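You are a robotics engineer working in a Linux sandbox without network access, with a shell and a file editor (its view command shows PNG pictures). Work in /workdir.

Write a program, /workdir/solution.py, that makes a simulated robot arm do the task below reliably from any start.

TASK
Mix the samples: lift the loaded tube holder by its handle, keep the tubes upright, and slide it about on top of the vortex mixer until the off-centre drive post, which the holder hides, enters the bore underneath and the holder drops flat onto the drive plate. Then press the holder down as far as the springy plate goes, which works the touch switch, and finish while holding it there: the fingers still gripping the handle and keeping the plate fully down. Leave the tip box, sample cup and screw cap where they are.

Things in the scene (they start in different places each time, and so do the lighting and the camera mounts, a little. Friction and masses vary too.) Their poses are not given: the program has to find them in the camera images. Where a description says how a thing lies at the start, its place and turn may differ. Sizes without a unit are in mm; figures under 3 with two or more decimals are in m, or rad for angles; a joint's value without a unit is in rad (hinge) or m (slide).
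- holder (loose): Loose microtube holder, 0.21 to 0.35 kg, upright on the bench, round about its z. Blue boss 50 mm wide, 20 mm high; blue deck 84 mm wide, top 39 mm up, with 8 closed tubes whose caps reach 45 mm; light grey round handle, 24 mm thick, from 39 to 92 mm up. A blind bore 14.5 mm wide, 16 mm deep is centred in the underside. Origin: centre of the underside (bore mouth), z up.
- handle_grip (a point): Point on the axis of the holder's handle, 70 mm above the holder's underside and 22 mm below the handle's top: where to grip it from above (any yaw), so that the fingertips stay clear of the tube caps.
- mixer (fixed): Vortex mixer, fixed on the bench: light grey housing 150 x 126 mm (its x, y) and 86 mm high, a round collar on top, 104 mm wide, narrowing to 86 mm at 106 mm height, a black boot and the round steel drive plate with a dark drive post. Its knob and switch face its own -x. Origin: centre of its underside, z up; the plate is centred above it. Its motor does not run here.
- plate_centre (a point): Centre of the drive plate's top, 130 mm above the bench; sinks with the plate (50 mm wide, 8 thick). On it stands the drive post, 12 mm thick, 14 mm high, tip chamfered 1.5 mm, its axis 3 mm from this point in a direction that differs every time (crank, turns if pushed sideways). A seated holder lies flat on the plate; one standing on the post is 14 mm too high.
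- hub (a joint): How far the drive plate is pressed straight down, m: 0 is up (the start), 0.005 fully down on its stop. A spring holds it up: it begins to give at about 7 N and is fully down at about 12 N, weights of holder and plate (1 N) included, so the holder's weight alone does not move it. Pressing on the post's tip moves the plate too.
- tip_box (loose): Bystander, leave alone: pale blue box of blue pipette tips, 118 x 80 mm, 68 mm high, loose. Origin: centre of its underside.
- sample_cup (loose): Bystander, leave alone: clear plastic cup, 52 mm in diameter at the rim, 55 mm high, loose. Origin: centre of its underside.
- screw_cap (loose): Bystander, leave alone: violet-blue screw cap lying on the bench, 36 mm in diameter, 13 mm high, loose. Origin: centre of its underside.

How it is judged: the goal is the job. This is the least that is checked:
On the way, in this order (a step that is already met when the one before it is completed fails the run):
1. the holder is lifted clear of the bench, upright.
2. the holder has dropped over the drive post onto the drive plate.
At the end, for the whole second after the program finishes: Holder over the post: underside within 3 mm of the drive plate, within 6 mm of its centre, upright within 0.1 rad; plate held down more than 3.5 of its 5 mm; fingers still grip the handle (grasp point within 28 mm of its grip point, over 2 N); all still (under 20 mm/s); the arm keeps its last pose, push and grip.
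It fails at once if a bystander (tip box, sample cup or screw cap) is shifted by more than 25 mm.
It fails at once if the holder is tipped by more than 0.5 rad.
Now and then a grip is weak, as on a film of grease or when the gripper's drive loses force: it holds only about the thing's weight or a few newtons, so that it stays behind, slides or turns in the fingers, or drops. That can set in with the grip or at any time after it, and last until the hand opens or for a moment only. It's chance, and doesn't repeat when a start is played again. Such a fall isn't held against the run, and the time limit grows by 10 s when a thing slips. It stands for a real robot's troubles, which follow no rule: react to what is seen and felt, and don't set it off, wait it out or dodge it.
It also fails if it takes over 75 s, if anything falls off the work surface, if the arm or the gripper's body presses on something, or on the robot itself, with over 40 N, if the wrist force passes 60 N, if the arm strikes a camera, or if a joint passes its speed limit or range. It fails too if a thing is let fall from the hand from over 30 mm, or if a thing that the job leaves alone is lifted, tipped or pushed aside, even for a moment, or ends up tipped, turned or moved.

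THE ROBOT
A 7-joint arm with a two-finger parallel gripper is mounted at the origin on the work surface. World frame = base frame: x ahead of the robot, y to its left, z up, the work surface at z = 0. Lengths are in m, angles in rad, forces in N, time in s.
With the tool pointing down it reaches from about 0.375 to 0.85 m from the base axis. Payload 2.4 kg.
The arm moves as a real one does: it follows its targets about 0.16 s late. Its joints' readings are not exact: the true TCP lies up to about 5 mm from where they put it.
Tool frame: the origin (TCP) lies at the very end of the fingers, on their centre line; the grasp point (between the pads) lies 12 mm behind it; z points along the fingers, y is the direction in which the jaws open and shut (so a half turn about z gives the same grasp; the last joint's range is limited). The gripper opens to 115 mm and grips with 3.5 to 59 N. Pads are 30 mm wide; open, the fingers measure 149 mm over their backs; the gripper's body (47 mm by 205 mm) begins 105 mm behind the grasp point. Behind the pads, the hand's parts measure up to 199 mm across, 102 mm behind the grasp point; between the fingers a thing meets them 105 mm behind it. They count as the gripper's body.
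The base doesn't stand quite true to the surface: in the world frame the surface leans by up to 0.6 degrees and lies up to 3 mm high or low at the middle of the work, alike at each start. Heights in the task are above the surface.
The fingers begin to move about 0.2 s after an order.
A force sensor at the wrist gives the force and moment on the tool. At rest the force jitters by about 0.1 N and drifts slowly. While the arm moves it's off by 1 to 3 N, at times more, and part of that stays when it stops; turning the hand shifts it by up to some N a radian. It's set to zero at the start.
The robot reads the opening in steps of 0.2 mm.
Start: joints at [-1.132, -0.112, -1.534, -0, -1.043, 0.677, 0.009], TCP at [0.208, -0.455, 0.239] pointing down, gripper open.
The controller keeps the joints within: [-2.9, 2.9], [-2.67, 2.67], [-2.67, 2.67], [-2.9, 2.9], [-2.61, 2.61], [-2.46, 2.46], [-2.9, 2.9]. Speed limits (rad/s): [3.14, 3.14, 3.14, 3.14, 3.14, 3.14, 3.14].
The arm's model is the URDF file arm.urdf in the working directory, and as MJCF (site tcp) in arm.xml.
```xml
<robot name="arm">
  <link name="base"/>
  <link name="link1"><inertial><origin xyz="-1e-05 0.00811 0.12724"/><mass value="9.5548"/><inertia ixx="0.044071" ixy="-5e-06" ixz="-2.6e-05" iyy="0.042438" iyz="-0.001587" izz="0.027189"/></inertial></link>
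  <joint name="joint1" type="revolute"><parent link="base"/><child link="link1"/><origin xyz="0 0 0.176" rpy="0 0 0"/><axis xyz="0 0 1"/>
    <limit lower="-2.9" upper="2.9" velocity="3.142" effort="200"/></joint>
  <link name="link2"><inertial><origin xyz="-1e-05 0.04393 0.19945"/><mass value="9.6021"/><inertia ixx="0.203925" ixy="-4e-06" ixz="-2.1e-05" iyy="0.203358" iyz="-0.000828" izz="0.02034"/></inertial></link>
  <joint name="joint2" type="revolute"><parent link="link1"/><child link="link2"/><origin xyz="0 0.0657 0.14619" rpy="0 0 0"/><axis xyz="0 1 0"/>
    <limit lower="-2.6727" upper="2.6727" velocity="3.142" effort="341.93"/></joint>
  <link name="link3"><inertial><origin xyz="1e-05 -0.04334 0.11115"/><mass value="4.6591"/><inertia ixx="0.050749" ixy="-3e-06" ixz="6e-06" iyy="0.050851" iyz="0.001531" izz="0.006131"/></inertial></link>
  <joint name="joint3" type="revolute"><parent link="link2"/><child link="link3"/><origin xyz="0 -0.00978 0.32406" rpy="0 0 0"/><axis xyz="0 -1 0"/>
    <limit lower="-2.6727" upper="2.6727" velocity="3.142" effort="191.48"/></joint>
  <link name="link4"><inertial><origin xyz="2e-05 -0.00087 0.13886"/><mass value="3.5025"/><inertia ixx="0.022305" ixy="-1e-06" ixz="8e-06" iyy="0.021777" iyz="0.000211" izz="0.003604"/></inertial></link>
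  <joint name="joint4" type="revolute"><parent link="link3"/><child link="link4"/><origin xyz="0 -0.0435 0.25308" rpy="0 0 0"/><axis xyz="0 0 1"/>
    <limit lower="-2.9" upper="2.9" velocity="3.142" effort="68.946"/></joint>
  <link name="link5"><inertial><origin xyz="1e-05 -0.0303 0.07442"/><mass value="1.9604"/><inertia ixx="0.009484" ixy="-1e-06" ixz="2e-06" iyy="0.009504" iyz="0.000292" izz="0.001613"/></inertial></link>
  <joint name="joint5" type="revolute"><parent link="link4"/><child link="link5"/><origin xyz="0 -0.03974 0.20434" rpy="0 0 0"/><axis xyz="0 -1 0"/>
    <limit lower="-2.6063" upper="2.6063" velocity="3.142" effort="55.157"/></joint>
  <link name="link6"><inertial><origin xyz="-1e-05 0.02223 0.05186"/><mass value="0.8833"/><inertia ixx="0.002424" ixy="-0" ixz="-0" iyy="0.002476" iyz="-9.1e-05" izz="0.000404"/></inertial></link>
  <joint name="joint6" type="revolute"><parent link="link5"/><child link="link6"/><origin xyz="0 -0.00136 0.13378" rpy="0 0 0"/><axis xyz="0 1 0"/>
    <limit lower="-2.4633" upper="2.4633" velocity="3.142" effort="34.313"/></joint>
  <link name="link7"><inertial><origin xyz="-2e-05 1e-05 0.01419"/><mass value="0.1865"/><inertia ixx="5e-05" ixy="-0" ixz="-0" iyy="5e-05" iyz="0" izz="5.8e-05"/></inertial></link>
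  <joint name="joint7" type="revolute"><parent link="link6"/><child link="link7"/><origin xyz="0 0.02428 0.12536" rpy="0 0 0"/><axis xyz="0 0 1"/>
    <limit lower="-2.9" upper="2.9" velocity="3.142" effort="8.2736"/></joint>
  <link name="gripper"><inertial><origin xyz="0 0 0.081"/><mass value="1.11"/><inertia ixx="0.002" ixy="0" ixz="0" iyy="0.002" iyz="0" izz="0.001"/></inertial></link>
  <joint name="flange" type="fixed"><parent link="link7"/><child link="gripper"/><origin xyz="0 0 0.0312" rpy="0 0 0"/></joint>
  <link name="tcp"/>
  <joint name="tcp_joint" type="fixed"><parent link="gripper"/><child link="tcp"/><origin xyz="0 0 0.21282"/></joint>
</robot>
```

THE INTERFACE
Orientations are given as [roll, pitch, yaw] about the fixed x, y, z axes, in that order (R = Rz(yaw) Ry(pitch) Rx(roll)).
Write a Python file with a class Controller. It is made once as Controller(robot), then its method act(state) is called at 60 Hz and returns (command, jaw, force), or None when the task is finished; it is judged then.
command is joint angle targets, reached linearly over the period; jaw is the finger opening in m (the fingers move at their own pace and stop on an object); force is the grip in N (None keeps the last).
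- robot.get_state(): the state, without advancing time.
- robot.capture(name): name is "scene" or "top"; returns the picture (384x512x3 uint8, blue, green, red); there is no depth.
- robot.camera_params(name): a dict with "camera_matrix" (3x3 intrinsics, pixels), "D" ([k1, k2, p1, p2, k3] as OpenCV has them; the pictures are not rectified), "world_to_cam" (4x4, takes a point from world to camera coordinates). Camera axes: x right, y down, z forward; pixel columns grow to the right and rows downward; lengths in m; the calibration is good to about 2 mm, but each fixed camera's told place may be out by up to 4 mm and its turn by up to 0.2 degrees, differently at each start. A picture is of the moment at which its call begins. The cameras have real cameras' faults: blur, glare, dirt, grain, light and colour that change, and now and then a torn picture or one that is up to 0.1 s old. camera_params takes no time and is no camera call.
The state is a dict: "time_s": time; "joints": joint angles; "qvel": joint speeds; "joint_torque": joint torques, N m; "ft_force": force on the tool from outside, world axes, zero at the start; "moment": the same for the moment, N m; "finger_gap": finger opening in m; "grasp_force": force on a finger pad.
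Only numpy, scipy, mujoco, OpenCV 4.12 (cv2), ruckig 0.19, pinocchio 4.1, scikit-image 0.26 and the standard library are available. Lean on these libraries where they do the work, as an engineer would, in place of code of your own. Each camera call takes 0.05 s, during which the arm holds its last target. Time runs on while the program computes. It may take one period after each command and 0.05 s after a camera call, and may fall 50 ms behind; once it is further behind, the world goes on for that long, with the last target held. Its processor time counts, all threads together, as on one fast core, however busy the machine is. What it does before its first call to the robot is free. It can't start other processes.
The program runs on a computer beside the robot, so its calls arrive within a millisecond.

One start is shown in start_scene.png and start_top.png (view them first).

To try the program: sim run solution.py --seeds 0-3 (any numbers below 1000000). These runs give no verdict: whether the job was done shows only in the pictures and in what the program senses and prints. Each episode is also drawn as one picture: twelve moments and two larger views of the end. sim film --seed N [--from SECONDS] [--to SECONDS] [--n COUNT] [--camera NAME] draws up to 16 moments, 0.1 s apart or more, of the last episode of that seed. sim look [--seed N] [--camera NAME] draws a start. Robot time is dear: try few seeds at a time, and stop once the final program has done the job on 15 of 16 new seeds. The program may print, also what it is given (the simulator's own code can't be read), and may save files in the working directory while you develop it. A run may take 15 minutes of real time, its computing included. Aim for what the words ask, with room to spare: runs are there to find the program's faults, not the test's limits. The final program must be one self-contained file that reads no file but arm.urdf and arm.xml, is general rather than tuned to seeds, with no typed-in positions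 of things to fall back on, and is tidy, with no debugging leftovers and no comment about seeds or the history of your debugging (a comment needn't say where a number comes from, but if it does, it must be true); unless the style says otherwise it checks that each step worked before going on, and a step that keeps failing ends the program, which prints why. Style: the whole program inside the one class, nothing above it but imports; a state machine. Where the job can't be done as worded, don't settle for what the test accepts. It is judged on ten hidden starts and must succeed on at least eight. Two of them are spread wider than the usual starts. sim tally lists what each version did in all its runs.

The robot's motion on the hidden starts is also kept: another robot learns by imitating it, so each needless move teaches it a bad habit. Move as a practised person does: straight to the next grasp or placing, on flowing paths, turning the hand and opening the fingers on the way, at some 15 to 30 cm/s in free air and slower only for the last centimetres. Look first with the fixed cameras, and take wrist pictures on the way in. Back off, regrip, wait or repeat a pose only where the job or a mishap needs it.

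```bash
cd /workdir; ls -la; cat arm.xml; sim --help; nproc
```

View /workdir/start_scene.png

View /workdir/start_top.png

```text
total 588
drwxr-xr-x  3 agent agent   4096 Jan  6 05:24 .
drwxr-xr-x 23 root  root    4096 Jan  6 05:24 ..
-rw-r--r--  1 agent agent   3492 Jan  1  1970 arm.urdf
-rw-r--r--  1 agent agent   2429 Jan  1  1970 arm.xml
drwxr-xr-x  2 agent agent   4096 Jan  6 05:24 pics
-rw-r--r--  1 agent agent 278764 Jan  1  1970 start_scene.png
-rw-r--r--  1 agent agent 295383 Jan  1  1970 start_top.png
<mujoco model="arm">
  <compiler angle="radian" eulerseq="XYZ"/>
  <worldbody>
    <body name="link1" pos="0 0 0.176" euler="0 0 0">
      <joint name="joint1" axis="0 0 1" range="-2.9 2.9" armature="3.41"/>
      <inertial pos="-1e-05 0.00811 0.12724" mass="9.5548" fullinertia="0.044071 0.042438 0.027189 -5e-06 -2.6e-05 -0.001587"/>
      <body name="link2" pos="0 0.0657 0.14619" euler="0 0 0">
        <joint name="joint2" axis="0 1 0" range="-2.6727 2.6727" armature="8.64"/>
        <inertial pos="-1e-05 0.04393 0.19945" mass="9.6021" fullinertia="0.203925 0.203358 0.02034 -4e-06 -2.1e-05 -0.000828"/>
        <body name="link3" pos="0 -0.00978 0.32406" euler="0 0 0">
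          <joint name="joint3" axis="0 -1 0" range="-2.6727 2.6727" armature="3.05"/>
          <inertial pos="1e-05 -0.04334 0.11115" mass="4.6591" fullinertia="0.050749 0.050851 0.006131 -3e-06 6e-06 0.001531"/>
          <body name="link4" pos="0 -0.0435 0.25308" euler="0 0 0">
            <joint name="joint4" axis="0 0 1" range="-2.9 2.9" armature="0.569"/>
            <inertial pos="2e-05 -0.00087 0.13886" mass="3.5025" fullinertia="0.022305 0.021777 0.003604 -1e-06 8e-06 0.000211"/>
            <body name="link5" pos="0 -0.03974 0.20434" euler="0 0 0">
              <joint name="joint5" axis="0 -1 0" range="-2.6063 2.6063" armature="0.381"/>
              <inertial pos="1e-05 -0.0303 0.07442" mass="1.9604" fullinertia="0.009484 0.009504 0.001613 -1e-06 2e-06 0.000292"/>
              <body name="link6" pos="0 -0.00136 0.13378" euler="0 0 0">
                <joint name="joint6" axis="0 1 0" range="-2.4633 2.4633" armature="0.202"/>
                <inertial pos="-1e-05 0.02223 0.05186" mass="0.8833" fullinertia="0.002424 0.002476 0.000404 -0 -0 -9.1e-05"/>
                <body name="link7" pos="0 0.02428 0.12536" euler="0 0 0">
                  <joint name="joint7" axis="0 0 1" range="-2.9 2.9" armature="0.0206"/>
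                  <inertial pos="-2e-05 1e-05 0.01419" mass="0.1865" fullinertia="5e-05 5e-05 5.8e-05 -0 -0 0"/>
                  <body name="gripper" pos="0 0 0.0312" euler="0 0 0">
                    <inertial pos="0 0 0.081" mass="1.11" diaginertia="0.002 0.002 0.001"/>
                    <site name="tcp" pos="0 0 0.21282"/>
                  </body>
                </body>
              </body>
            </body>
          </body>
        </body>
      </body>
    </body>
  </worldbody>
</mujoco>usage: sim [-h] {run,look,film,tally} ...

positional arguments:
  {run,look,film,tally}

options:
  -h, --help            show this help message and exit
4
```

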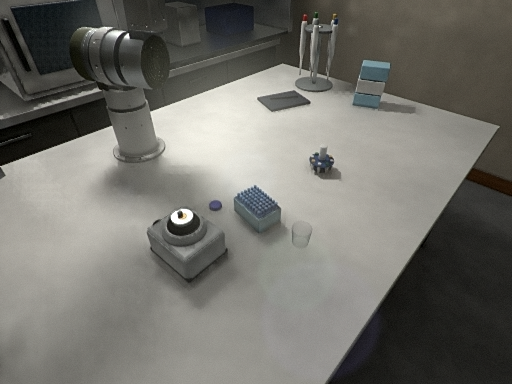

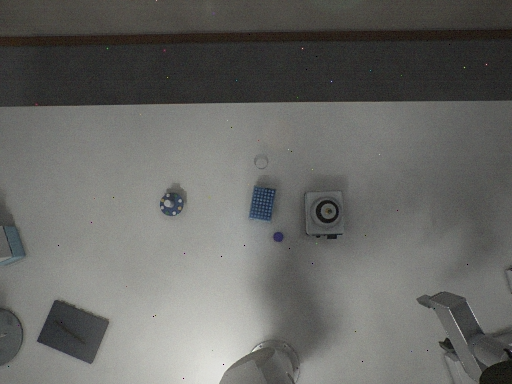

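```bash
cd /workdir; sim run --help; sim look --help; sim film --help; sim tally; ls pics; python3 -c "import matplotlib; print('mpl')"
cat > probe.py <<'E'
import numpy as np, cv2, pickle, os, time
class Controller:
    def __init__(s, robot):
        s.r=robot
    def act(s, st):
        d={'st':st}
        for n in ('scene','top'):
            d[n]=[s.r.capture(n) for i in range(5)]
            d[n+'_p']=s.r.camera_params(n)
        os.makedirs('data',exist_ok=True)
        k=len(os.listdir('data'))
        pickle.dump(d,open('data/%d_%d.pkl'%(time.time()*1000,os.getpid()),'wb'))
        print(d['scene_p'],d['top_p'],st)
        return None
E
sim run probe.py --seeds 0-1; ls data pics
```

```text
usage: sim run [-h] [--seeds SEEDS] [--film] program

positional arguments:
  program

options:
  -h, --help     show this help message and exit
  --seeds SEEDS
  --film
usage: sim look [-h] [--seed SEED] [--camera CAMERA]

options:
  -h, --help       show this help message and exit
  --seed SEED
  --camera CAMERA
usage: sim film [-h] [--seed SEED] [--from START] [--to STOP] [--n N]
                [--camera CAMERA]

options:
  -h, --help       show this help message and exit
  --seed SEED
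  --from START
  --to STOP
  --n N
  --camera CAMERA
no runs yet
seed 0: ran (1.8 s)
  peaks (forces smoothed over 0.04 s; joint_speed as a share of its limit): {'wrist_N': 0.13, 'joint_speed': 0.0}
  printed:
    {'camera_matrix': array([[308.744,   0.   , 260.764],
           [  0.   , 308.312, 198.948],
           [  0.   ,   0.   ,   1.   ]]), 'D': array([0., 0., 0., 0., 0.]), 'world_to_cam': array([[ 0.7372175 ,  0.67564764,  0.00325923, -0.43232062],
           [ 0.45948576, -0.49780913, -0.73556706, -0.18757486],
           [-0.49536168,  0.54377048, -0.67744407,  1.13784945],
           [ 0.        ,  0.        ,  0.        ,  1.        ]])} {'camera_matrix': array([[345.12      ,   0.        , 263.21733333],
           [  0.        , 344.74666667, 191.98      ],
           [  0.        ,   0.        ,   1.        ]]), 'D': array([-5.457e-02,  6.415e-02,  2.800e-04, -1.000e-05, -2.073e-02]), 'world_to_cam': array([[-0.00591761, -0.99998071, -0.0018887 ,  0.00421291],
           [-0.99397526,  0.00608876, -0.10943541,  0.59106611],
           [ 0.1094448 ,  0.00122972, -0.99399211,  1.17693264],
           [ 0.        ,  0.        ,  0.        ,  1.        ]])} {'time_s': 0.0, 'joints': array([-1.13223011e+00, -1.06353650e-01, -1.53372985e+00,  1.39103178e-03,
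           -1.04570967e+00,  6.76855942e-01,  8.81076483e-03]), 'qvel': array([-0.00291057,  0.00013552,  0.000388  , -0.00111358,  0.00207495,
            0.00117458,  0.00024444]), 'joint_torque': array([-5.65349582e-02, -3.40963568e+01,  4.84810102e+01, -1.69506942e+00,
            2.87450614e+00,  6.18238960e-02,  3.96276000e-03]), 'ft_force': array([0., 0., 0.]), 'moment': array([-0.00420156, -0.00271773, -0.00631982]), 'grasp_force': 0.0, 'finger_gap': 0.11529}
seed 1: ran (1.8 s)
  peaks (forces smoothed over 0.04 s; joint_speed as a share of its limit): {'wrist_N': 0.13, 'joint_speed': 0.0}
  printed:
    {'camera_matrix': array([[308.744,   0.   , 260.764],
           [  0.   , 308.312, 198.948],
           [  0.   ,   0.   ,   1.   ]]), 'D': array([0., 0., 0., 0., 0.]), 'world_to_cam': array([[ 0.75484787,  0.65584474,  0.00850688, -0.4478144 ],
           [ 0.42270987, -0.47652122, -0.77087216, -0.16000145],
           [-0.50151874,  0.58548716, -0.63693307,  1.12609198],
           [ 0.        ,  0.        ,  0.        ,  1.        ]])} {'camera_matrix': array([[345.12      ,   0.        , 263.21733333],
           [  0.        , 344.74666667, 191.98      ],
           [  0.        ,   0.        ,   1.        ]]), 'D': array([-5.457e-02,  6.415e-02,  2.800e-04, -1.000e-05, -2.073e-02]), 'world_to_cam': array([[-0.02013282, -0.99978019, -0.00585133,  0.02518088],
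           [-0.99274224,  0.02068445, -0.11846936,  0.58926553],
           [ 0.11856435,  0.00342374, -0.99294047,  1.195747  ],
           [ 0.        ,  0.        ,  0.        ,  1.        ]])} {'time_s': 0.0, 'joints': array([-1.13222421e+00, -1.06348235e-01, -1.53373809e+00,  1.38515043e-03,
           -1.04570800e+00,  6.76871570e-01,  8.79908608e-03]), 'qvel': array([-2.72618417e-03,  6.03790307e-04,  2.79366478e-03, -2.27616317e-05,
            2.23322342e-03,  2.17476127e-04,  6.05681062e-04]), 'joint_torque': array([-5.59896057e-02, -3.40922988e+01,  4.84829610e+01, -1.69023890e+00,
            2.87812091e+00,  6.33824294e-02,  3.89922356e-03]), 'ft_force': array([0., 0., 0.]), 'moment': array([ 0.00623646, -0.01426873,  0.00422155]), 'grasp_force': 0.0, 'finger_gap': 0.11529}
2 run
data:
1799213268912_920.pkl
1799213268958_919.pkl

pics:
Traceback (most recent call last):
  File "<string>", line 1, in <module>
    import matplotlib; print('mpl')
    ^^^^^^^^^^^^^^^^^
ModuleNotFoundError: No module named 'matplotlib'
```

```bash
cd /workdir; sed -i '/print(d/d' probe.py; rm data/*; for s in $(seq 0 15); do sim run probe.py --seeds $s >/dev/null; mv data/1*_*.pkl data/s$s.pkl; done; ls data pics; cat > mont.py <<'E'
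import pickle,cv2,numpy as np
for n in ('top','scene'):
    ims=[pickle.load(open(f'data/s{i}.pkl','rb'))[n][0] for i in range(16)]
    cv2.imwrite(f'm_{n}.png',np.vstack([np.hstack(ims[i*4:i*4+4]) for i in range(4)]))
E
python3 mont.py
```

View /workdir/m_top.png

View /workdir/m_scene.png

```text
data:
s0.pkl
s1.pkl
s10.pkl
s11.pkl
s12.pkl
s13.pkl
s14.pkl
s15.pkl
s2.pkl
s3.pkl
s4.pkl
s5.pkl
s6.pkl
s7.pkl
s8.pkl
s9.pkl

pics:
```

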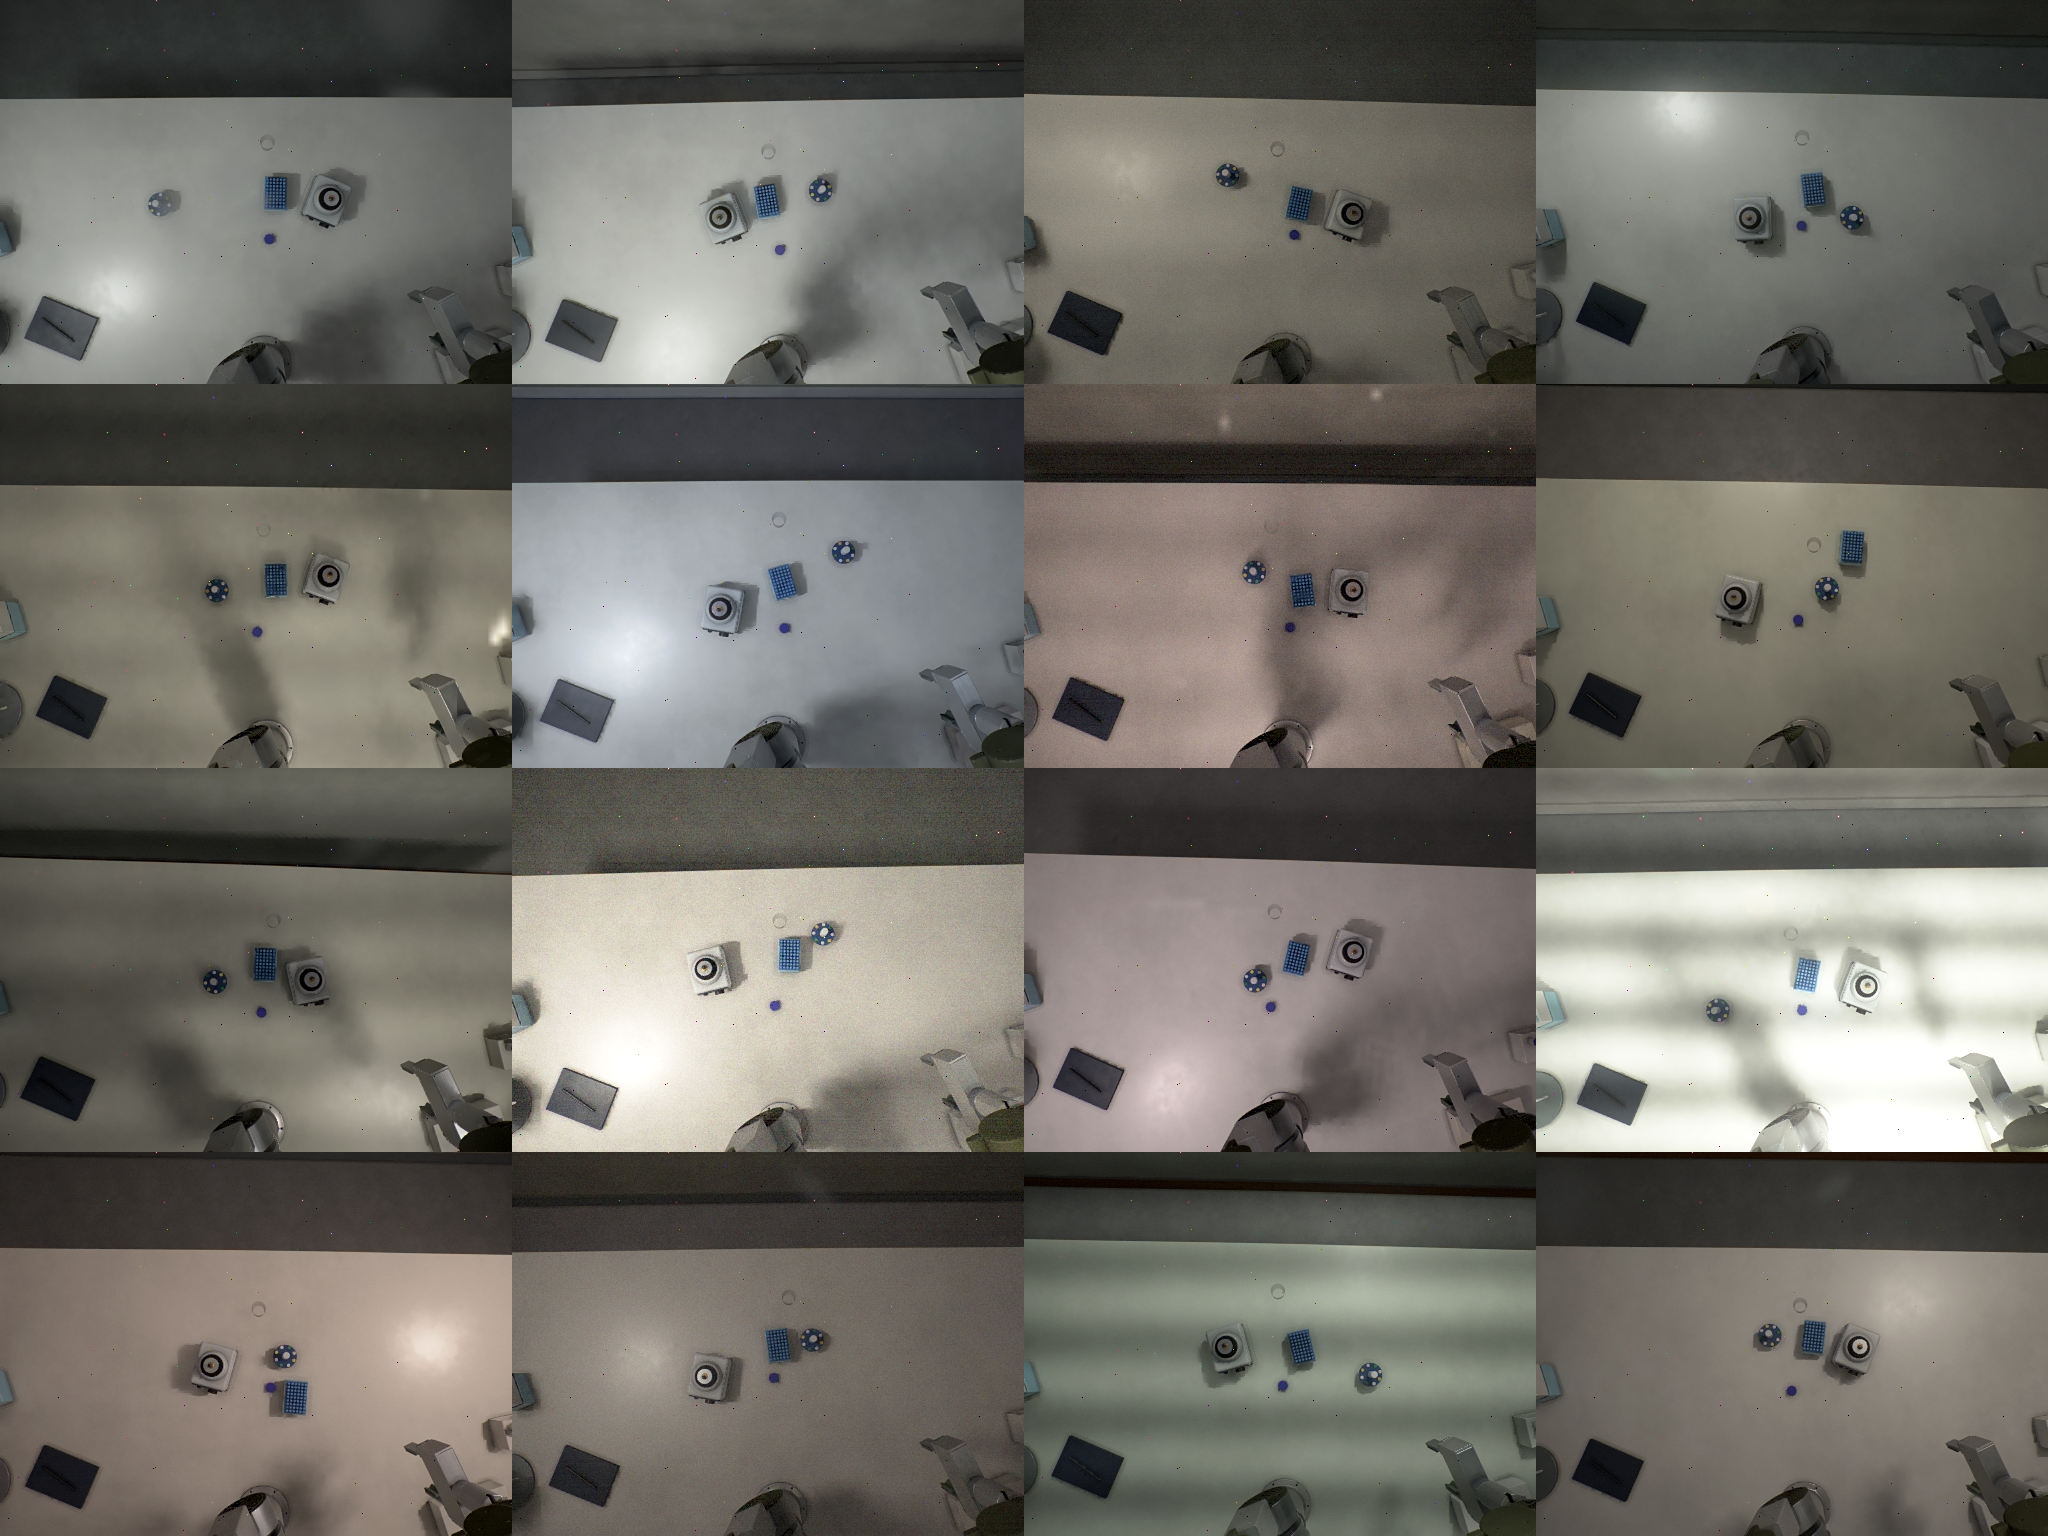

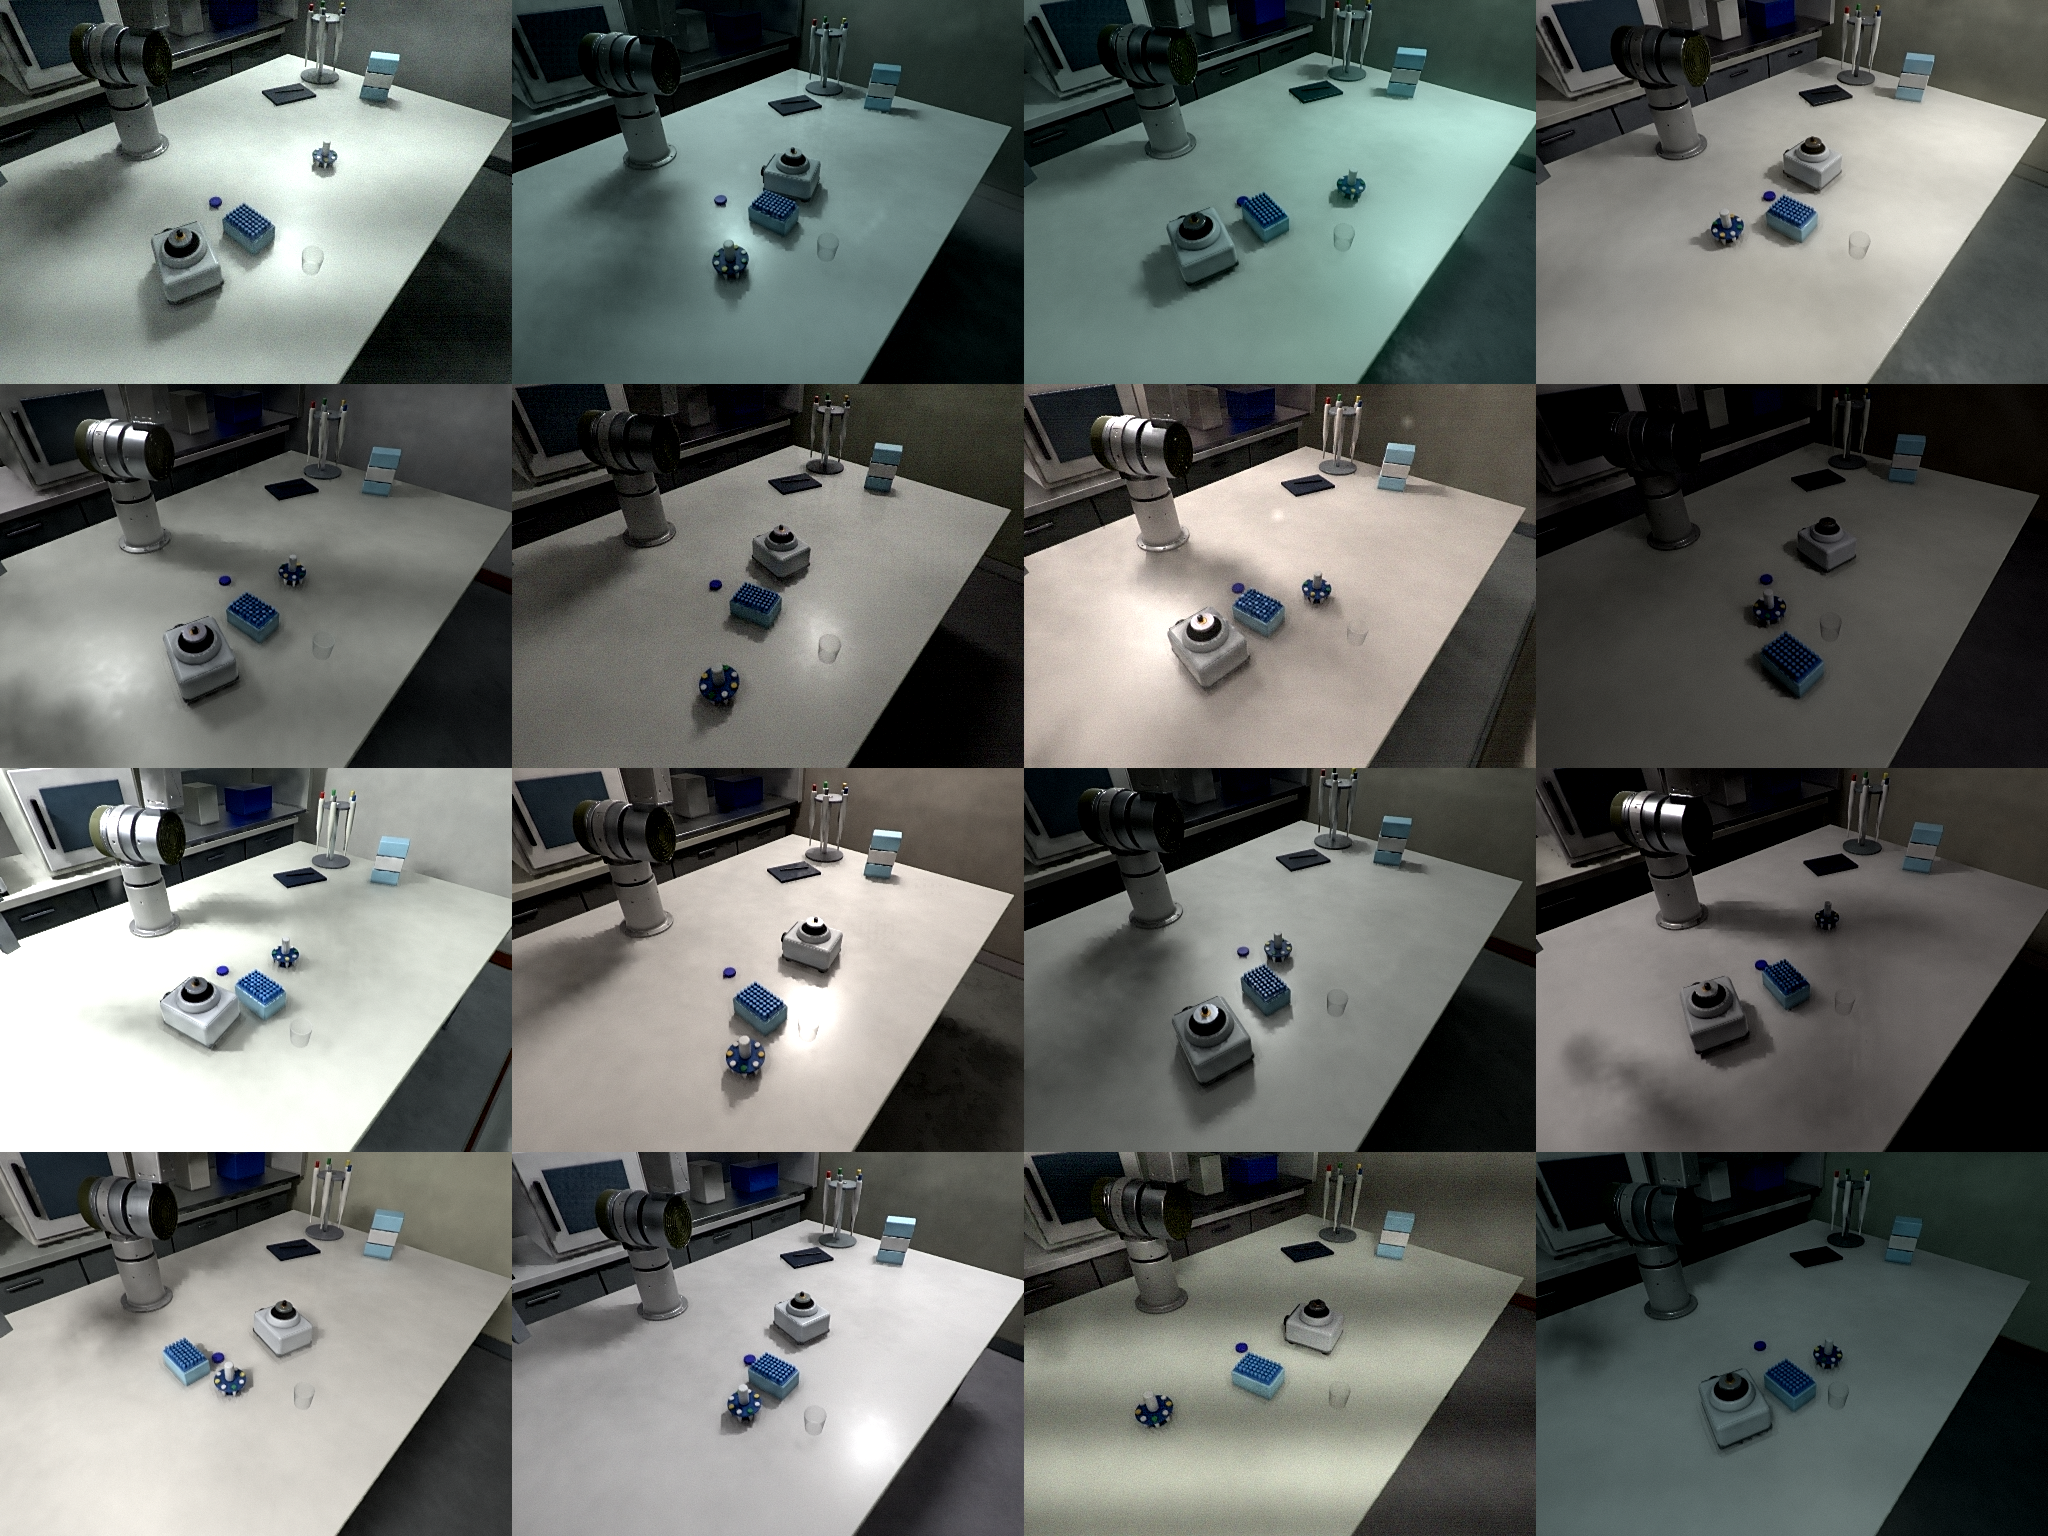

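```bash
cd /workdir; cat > common.py <<'E'
import pickle,cv2,numpy as np
def load(i): return pickle.load(open(f'data/s{i}.pkl','rb'))
def proj(p,P):
    T=p['world_to_cam'];c=P.reshape(-1,3)@T[:3,:3].T+T[:3,3]
    x=c[:,0]/c[:,2];y=c[:,1]/c[:,2];k1,k2,p1,p2,k3=p['D'];r=x*x+y*y;f=1+r*(k1+r*(k2+r*k3))
    K=p['camera_matrix']
    return np.stack([K[0,0]*(x*f+2*p1*x*y+p2*(r+2*x*x))+K[0,2],K[1,1]*(y*f+p1*(r+2*y*y)+2*p2*x*y)+K[1,2]],-1).reshape(P.shape[:-1]+(2,))
def back(p,uv,z):
    n=cv2.undistortPoints(np.array(uv,float).reshape(1,1,2),p['camera_matrix'],p['D']).ravel()
    T=np.linalg.inv(p['world_to_cam']);d=T[:3,:3]@np.r_[n,1];return T[:3,3]+d*(z-T[2,3])/d[2]
E
cat > z.py <<'E'
from common import *
H=[(161,204),(308,190),(203,175),(316,217),(217,206),(332,168),(230,188),(291,205),(215,213),(311,166),(231,212),(182,242),(285,204),(300,188),(346,223),(233,184)]
M=[(330,199),(209,216),(328,213),(214,217),(328,192),(208,224),(328,206),(199,214),(311,212),(194,201),(330,184),(331,218),(211,213),(196,225),(202,195),(323,196)]
for nm,L,z in (('h',H,.039),('m',M,.125)):
    ts=[]
    for i in range(16):
        d=load(i);P=back(d['top_p'],L[i],z);print(nm,i,P.round(3))
        for n in ('top','scene'):
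            u=proj(d[n+'_p'],P);im=np.median(d[n],0).astype(np.float32)
            c=cv2.getRectSubPix(im,(48,48),tuple(np.round(u)+.5));c=c/np.percentile(c,97)*240
            ts.append(cv2.resize(c,(240,240),interpolation=cv2.INTER_CUBIC))
    cv2.imwrite(f'z_{nm}.png',np.vstack([np.hstack(ts[i*8:i*8+8]) for i in range(4)]))
print(np.linalg.inv(d['top_p']['world_to_cam'])[:3,3],np.linalg.inv(d['scene_p']['world_to_cam'])[:3,3])
E
python3 z.py
```

View /workdir/z_h.png

View /workdir/z_m.png

```text
h 0 [0.55  0.358 0.039]
h 1 [ 0.593 -0.146  0.039]
h 2 [0.65  0.217 0.039]
h 3 [ 0.485 -0.16   0.039]
h 4 [0.542 0.184 0.039]
h 5 [ 0.662 -0.243  0.039]
h 6 [0.606 0.116 0.039]
h 7 [ 0.543 -0.073  0.039]
h 8 [0.508 0.161 0.039]
h 9 [ 0.686 -0.167  0.039]
h 10 [0.491 0.109 0.039]
h 11 [0.412 0.313 0.039]
h 12 [ 0.547 -0.074  0.039]
h 13 [ 0.597 -0.119  0.039]
h 14 [ 0.462 -0.291  0.039]
h 15 [0.603 0.135 0.039]
m 0 [ 0.557 -0.215  0.125]
m 1 [0.503 0.192 0.125]
m 2 [ 0.517 -0.213  0.125]
m 3 [0.476 0.188 0.125]
m 4 [ 0.586 -0.196  0.125]
m 5 [0.468 0.185 0.125]
m 6 [ 0.542 -0.213  0.125]
m 7 [0.498 0.23  0.125]
m 8 [ 0.517 -0.162  0.125]
m 9 [0.562 0.237 0.125]
m 10 [ 0.592 -0.225  0.125]
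m 11 [ 0.49  -0.202  0.125]
m 12 [0.51  0.173 0.125]
m 13 [0.47  0.234 0.125]
m 14 [0.545 0.204 0.125]
m 15 [ 0.557 -0.172  0.125]
[0.44901122 0.01372617 1.26105786] [ 0.97113484 -0.44493168  0.60785013]
[ WARN:0@0.725] global loadsave.cpp:1063 imwrite_ Unsupported depth image for selected encoder is fallbacked to CV_8U.
```

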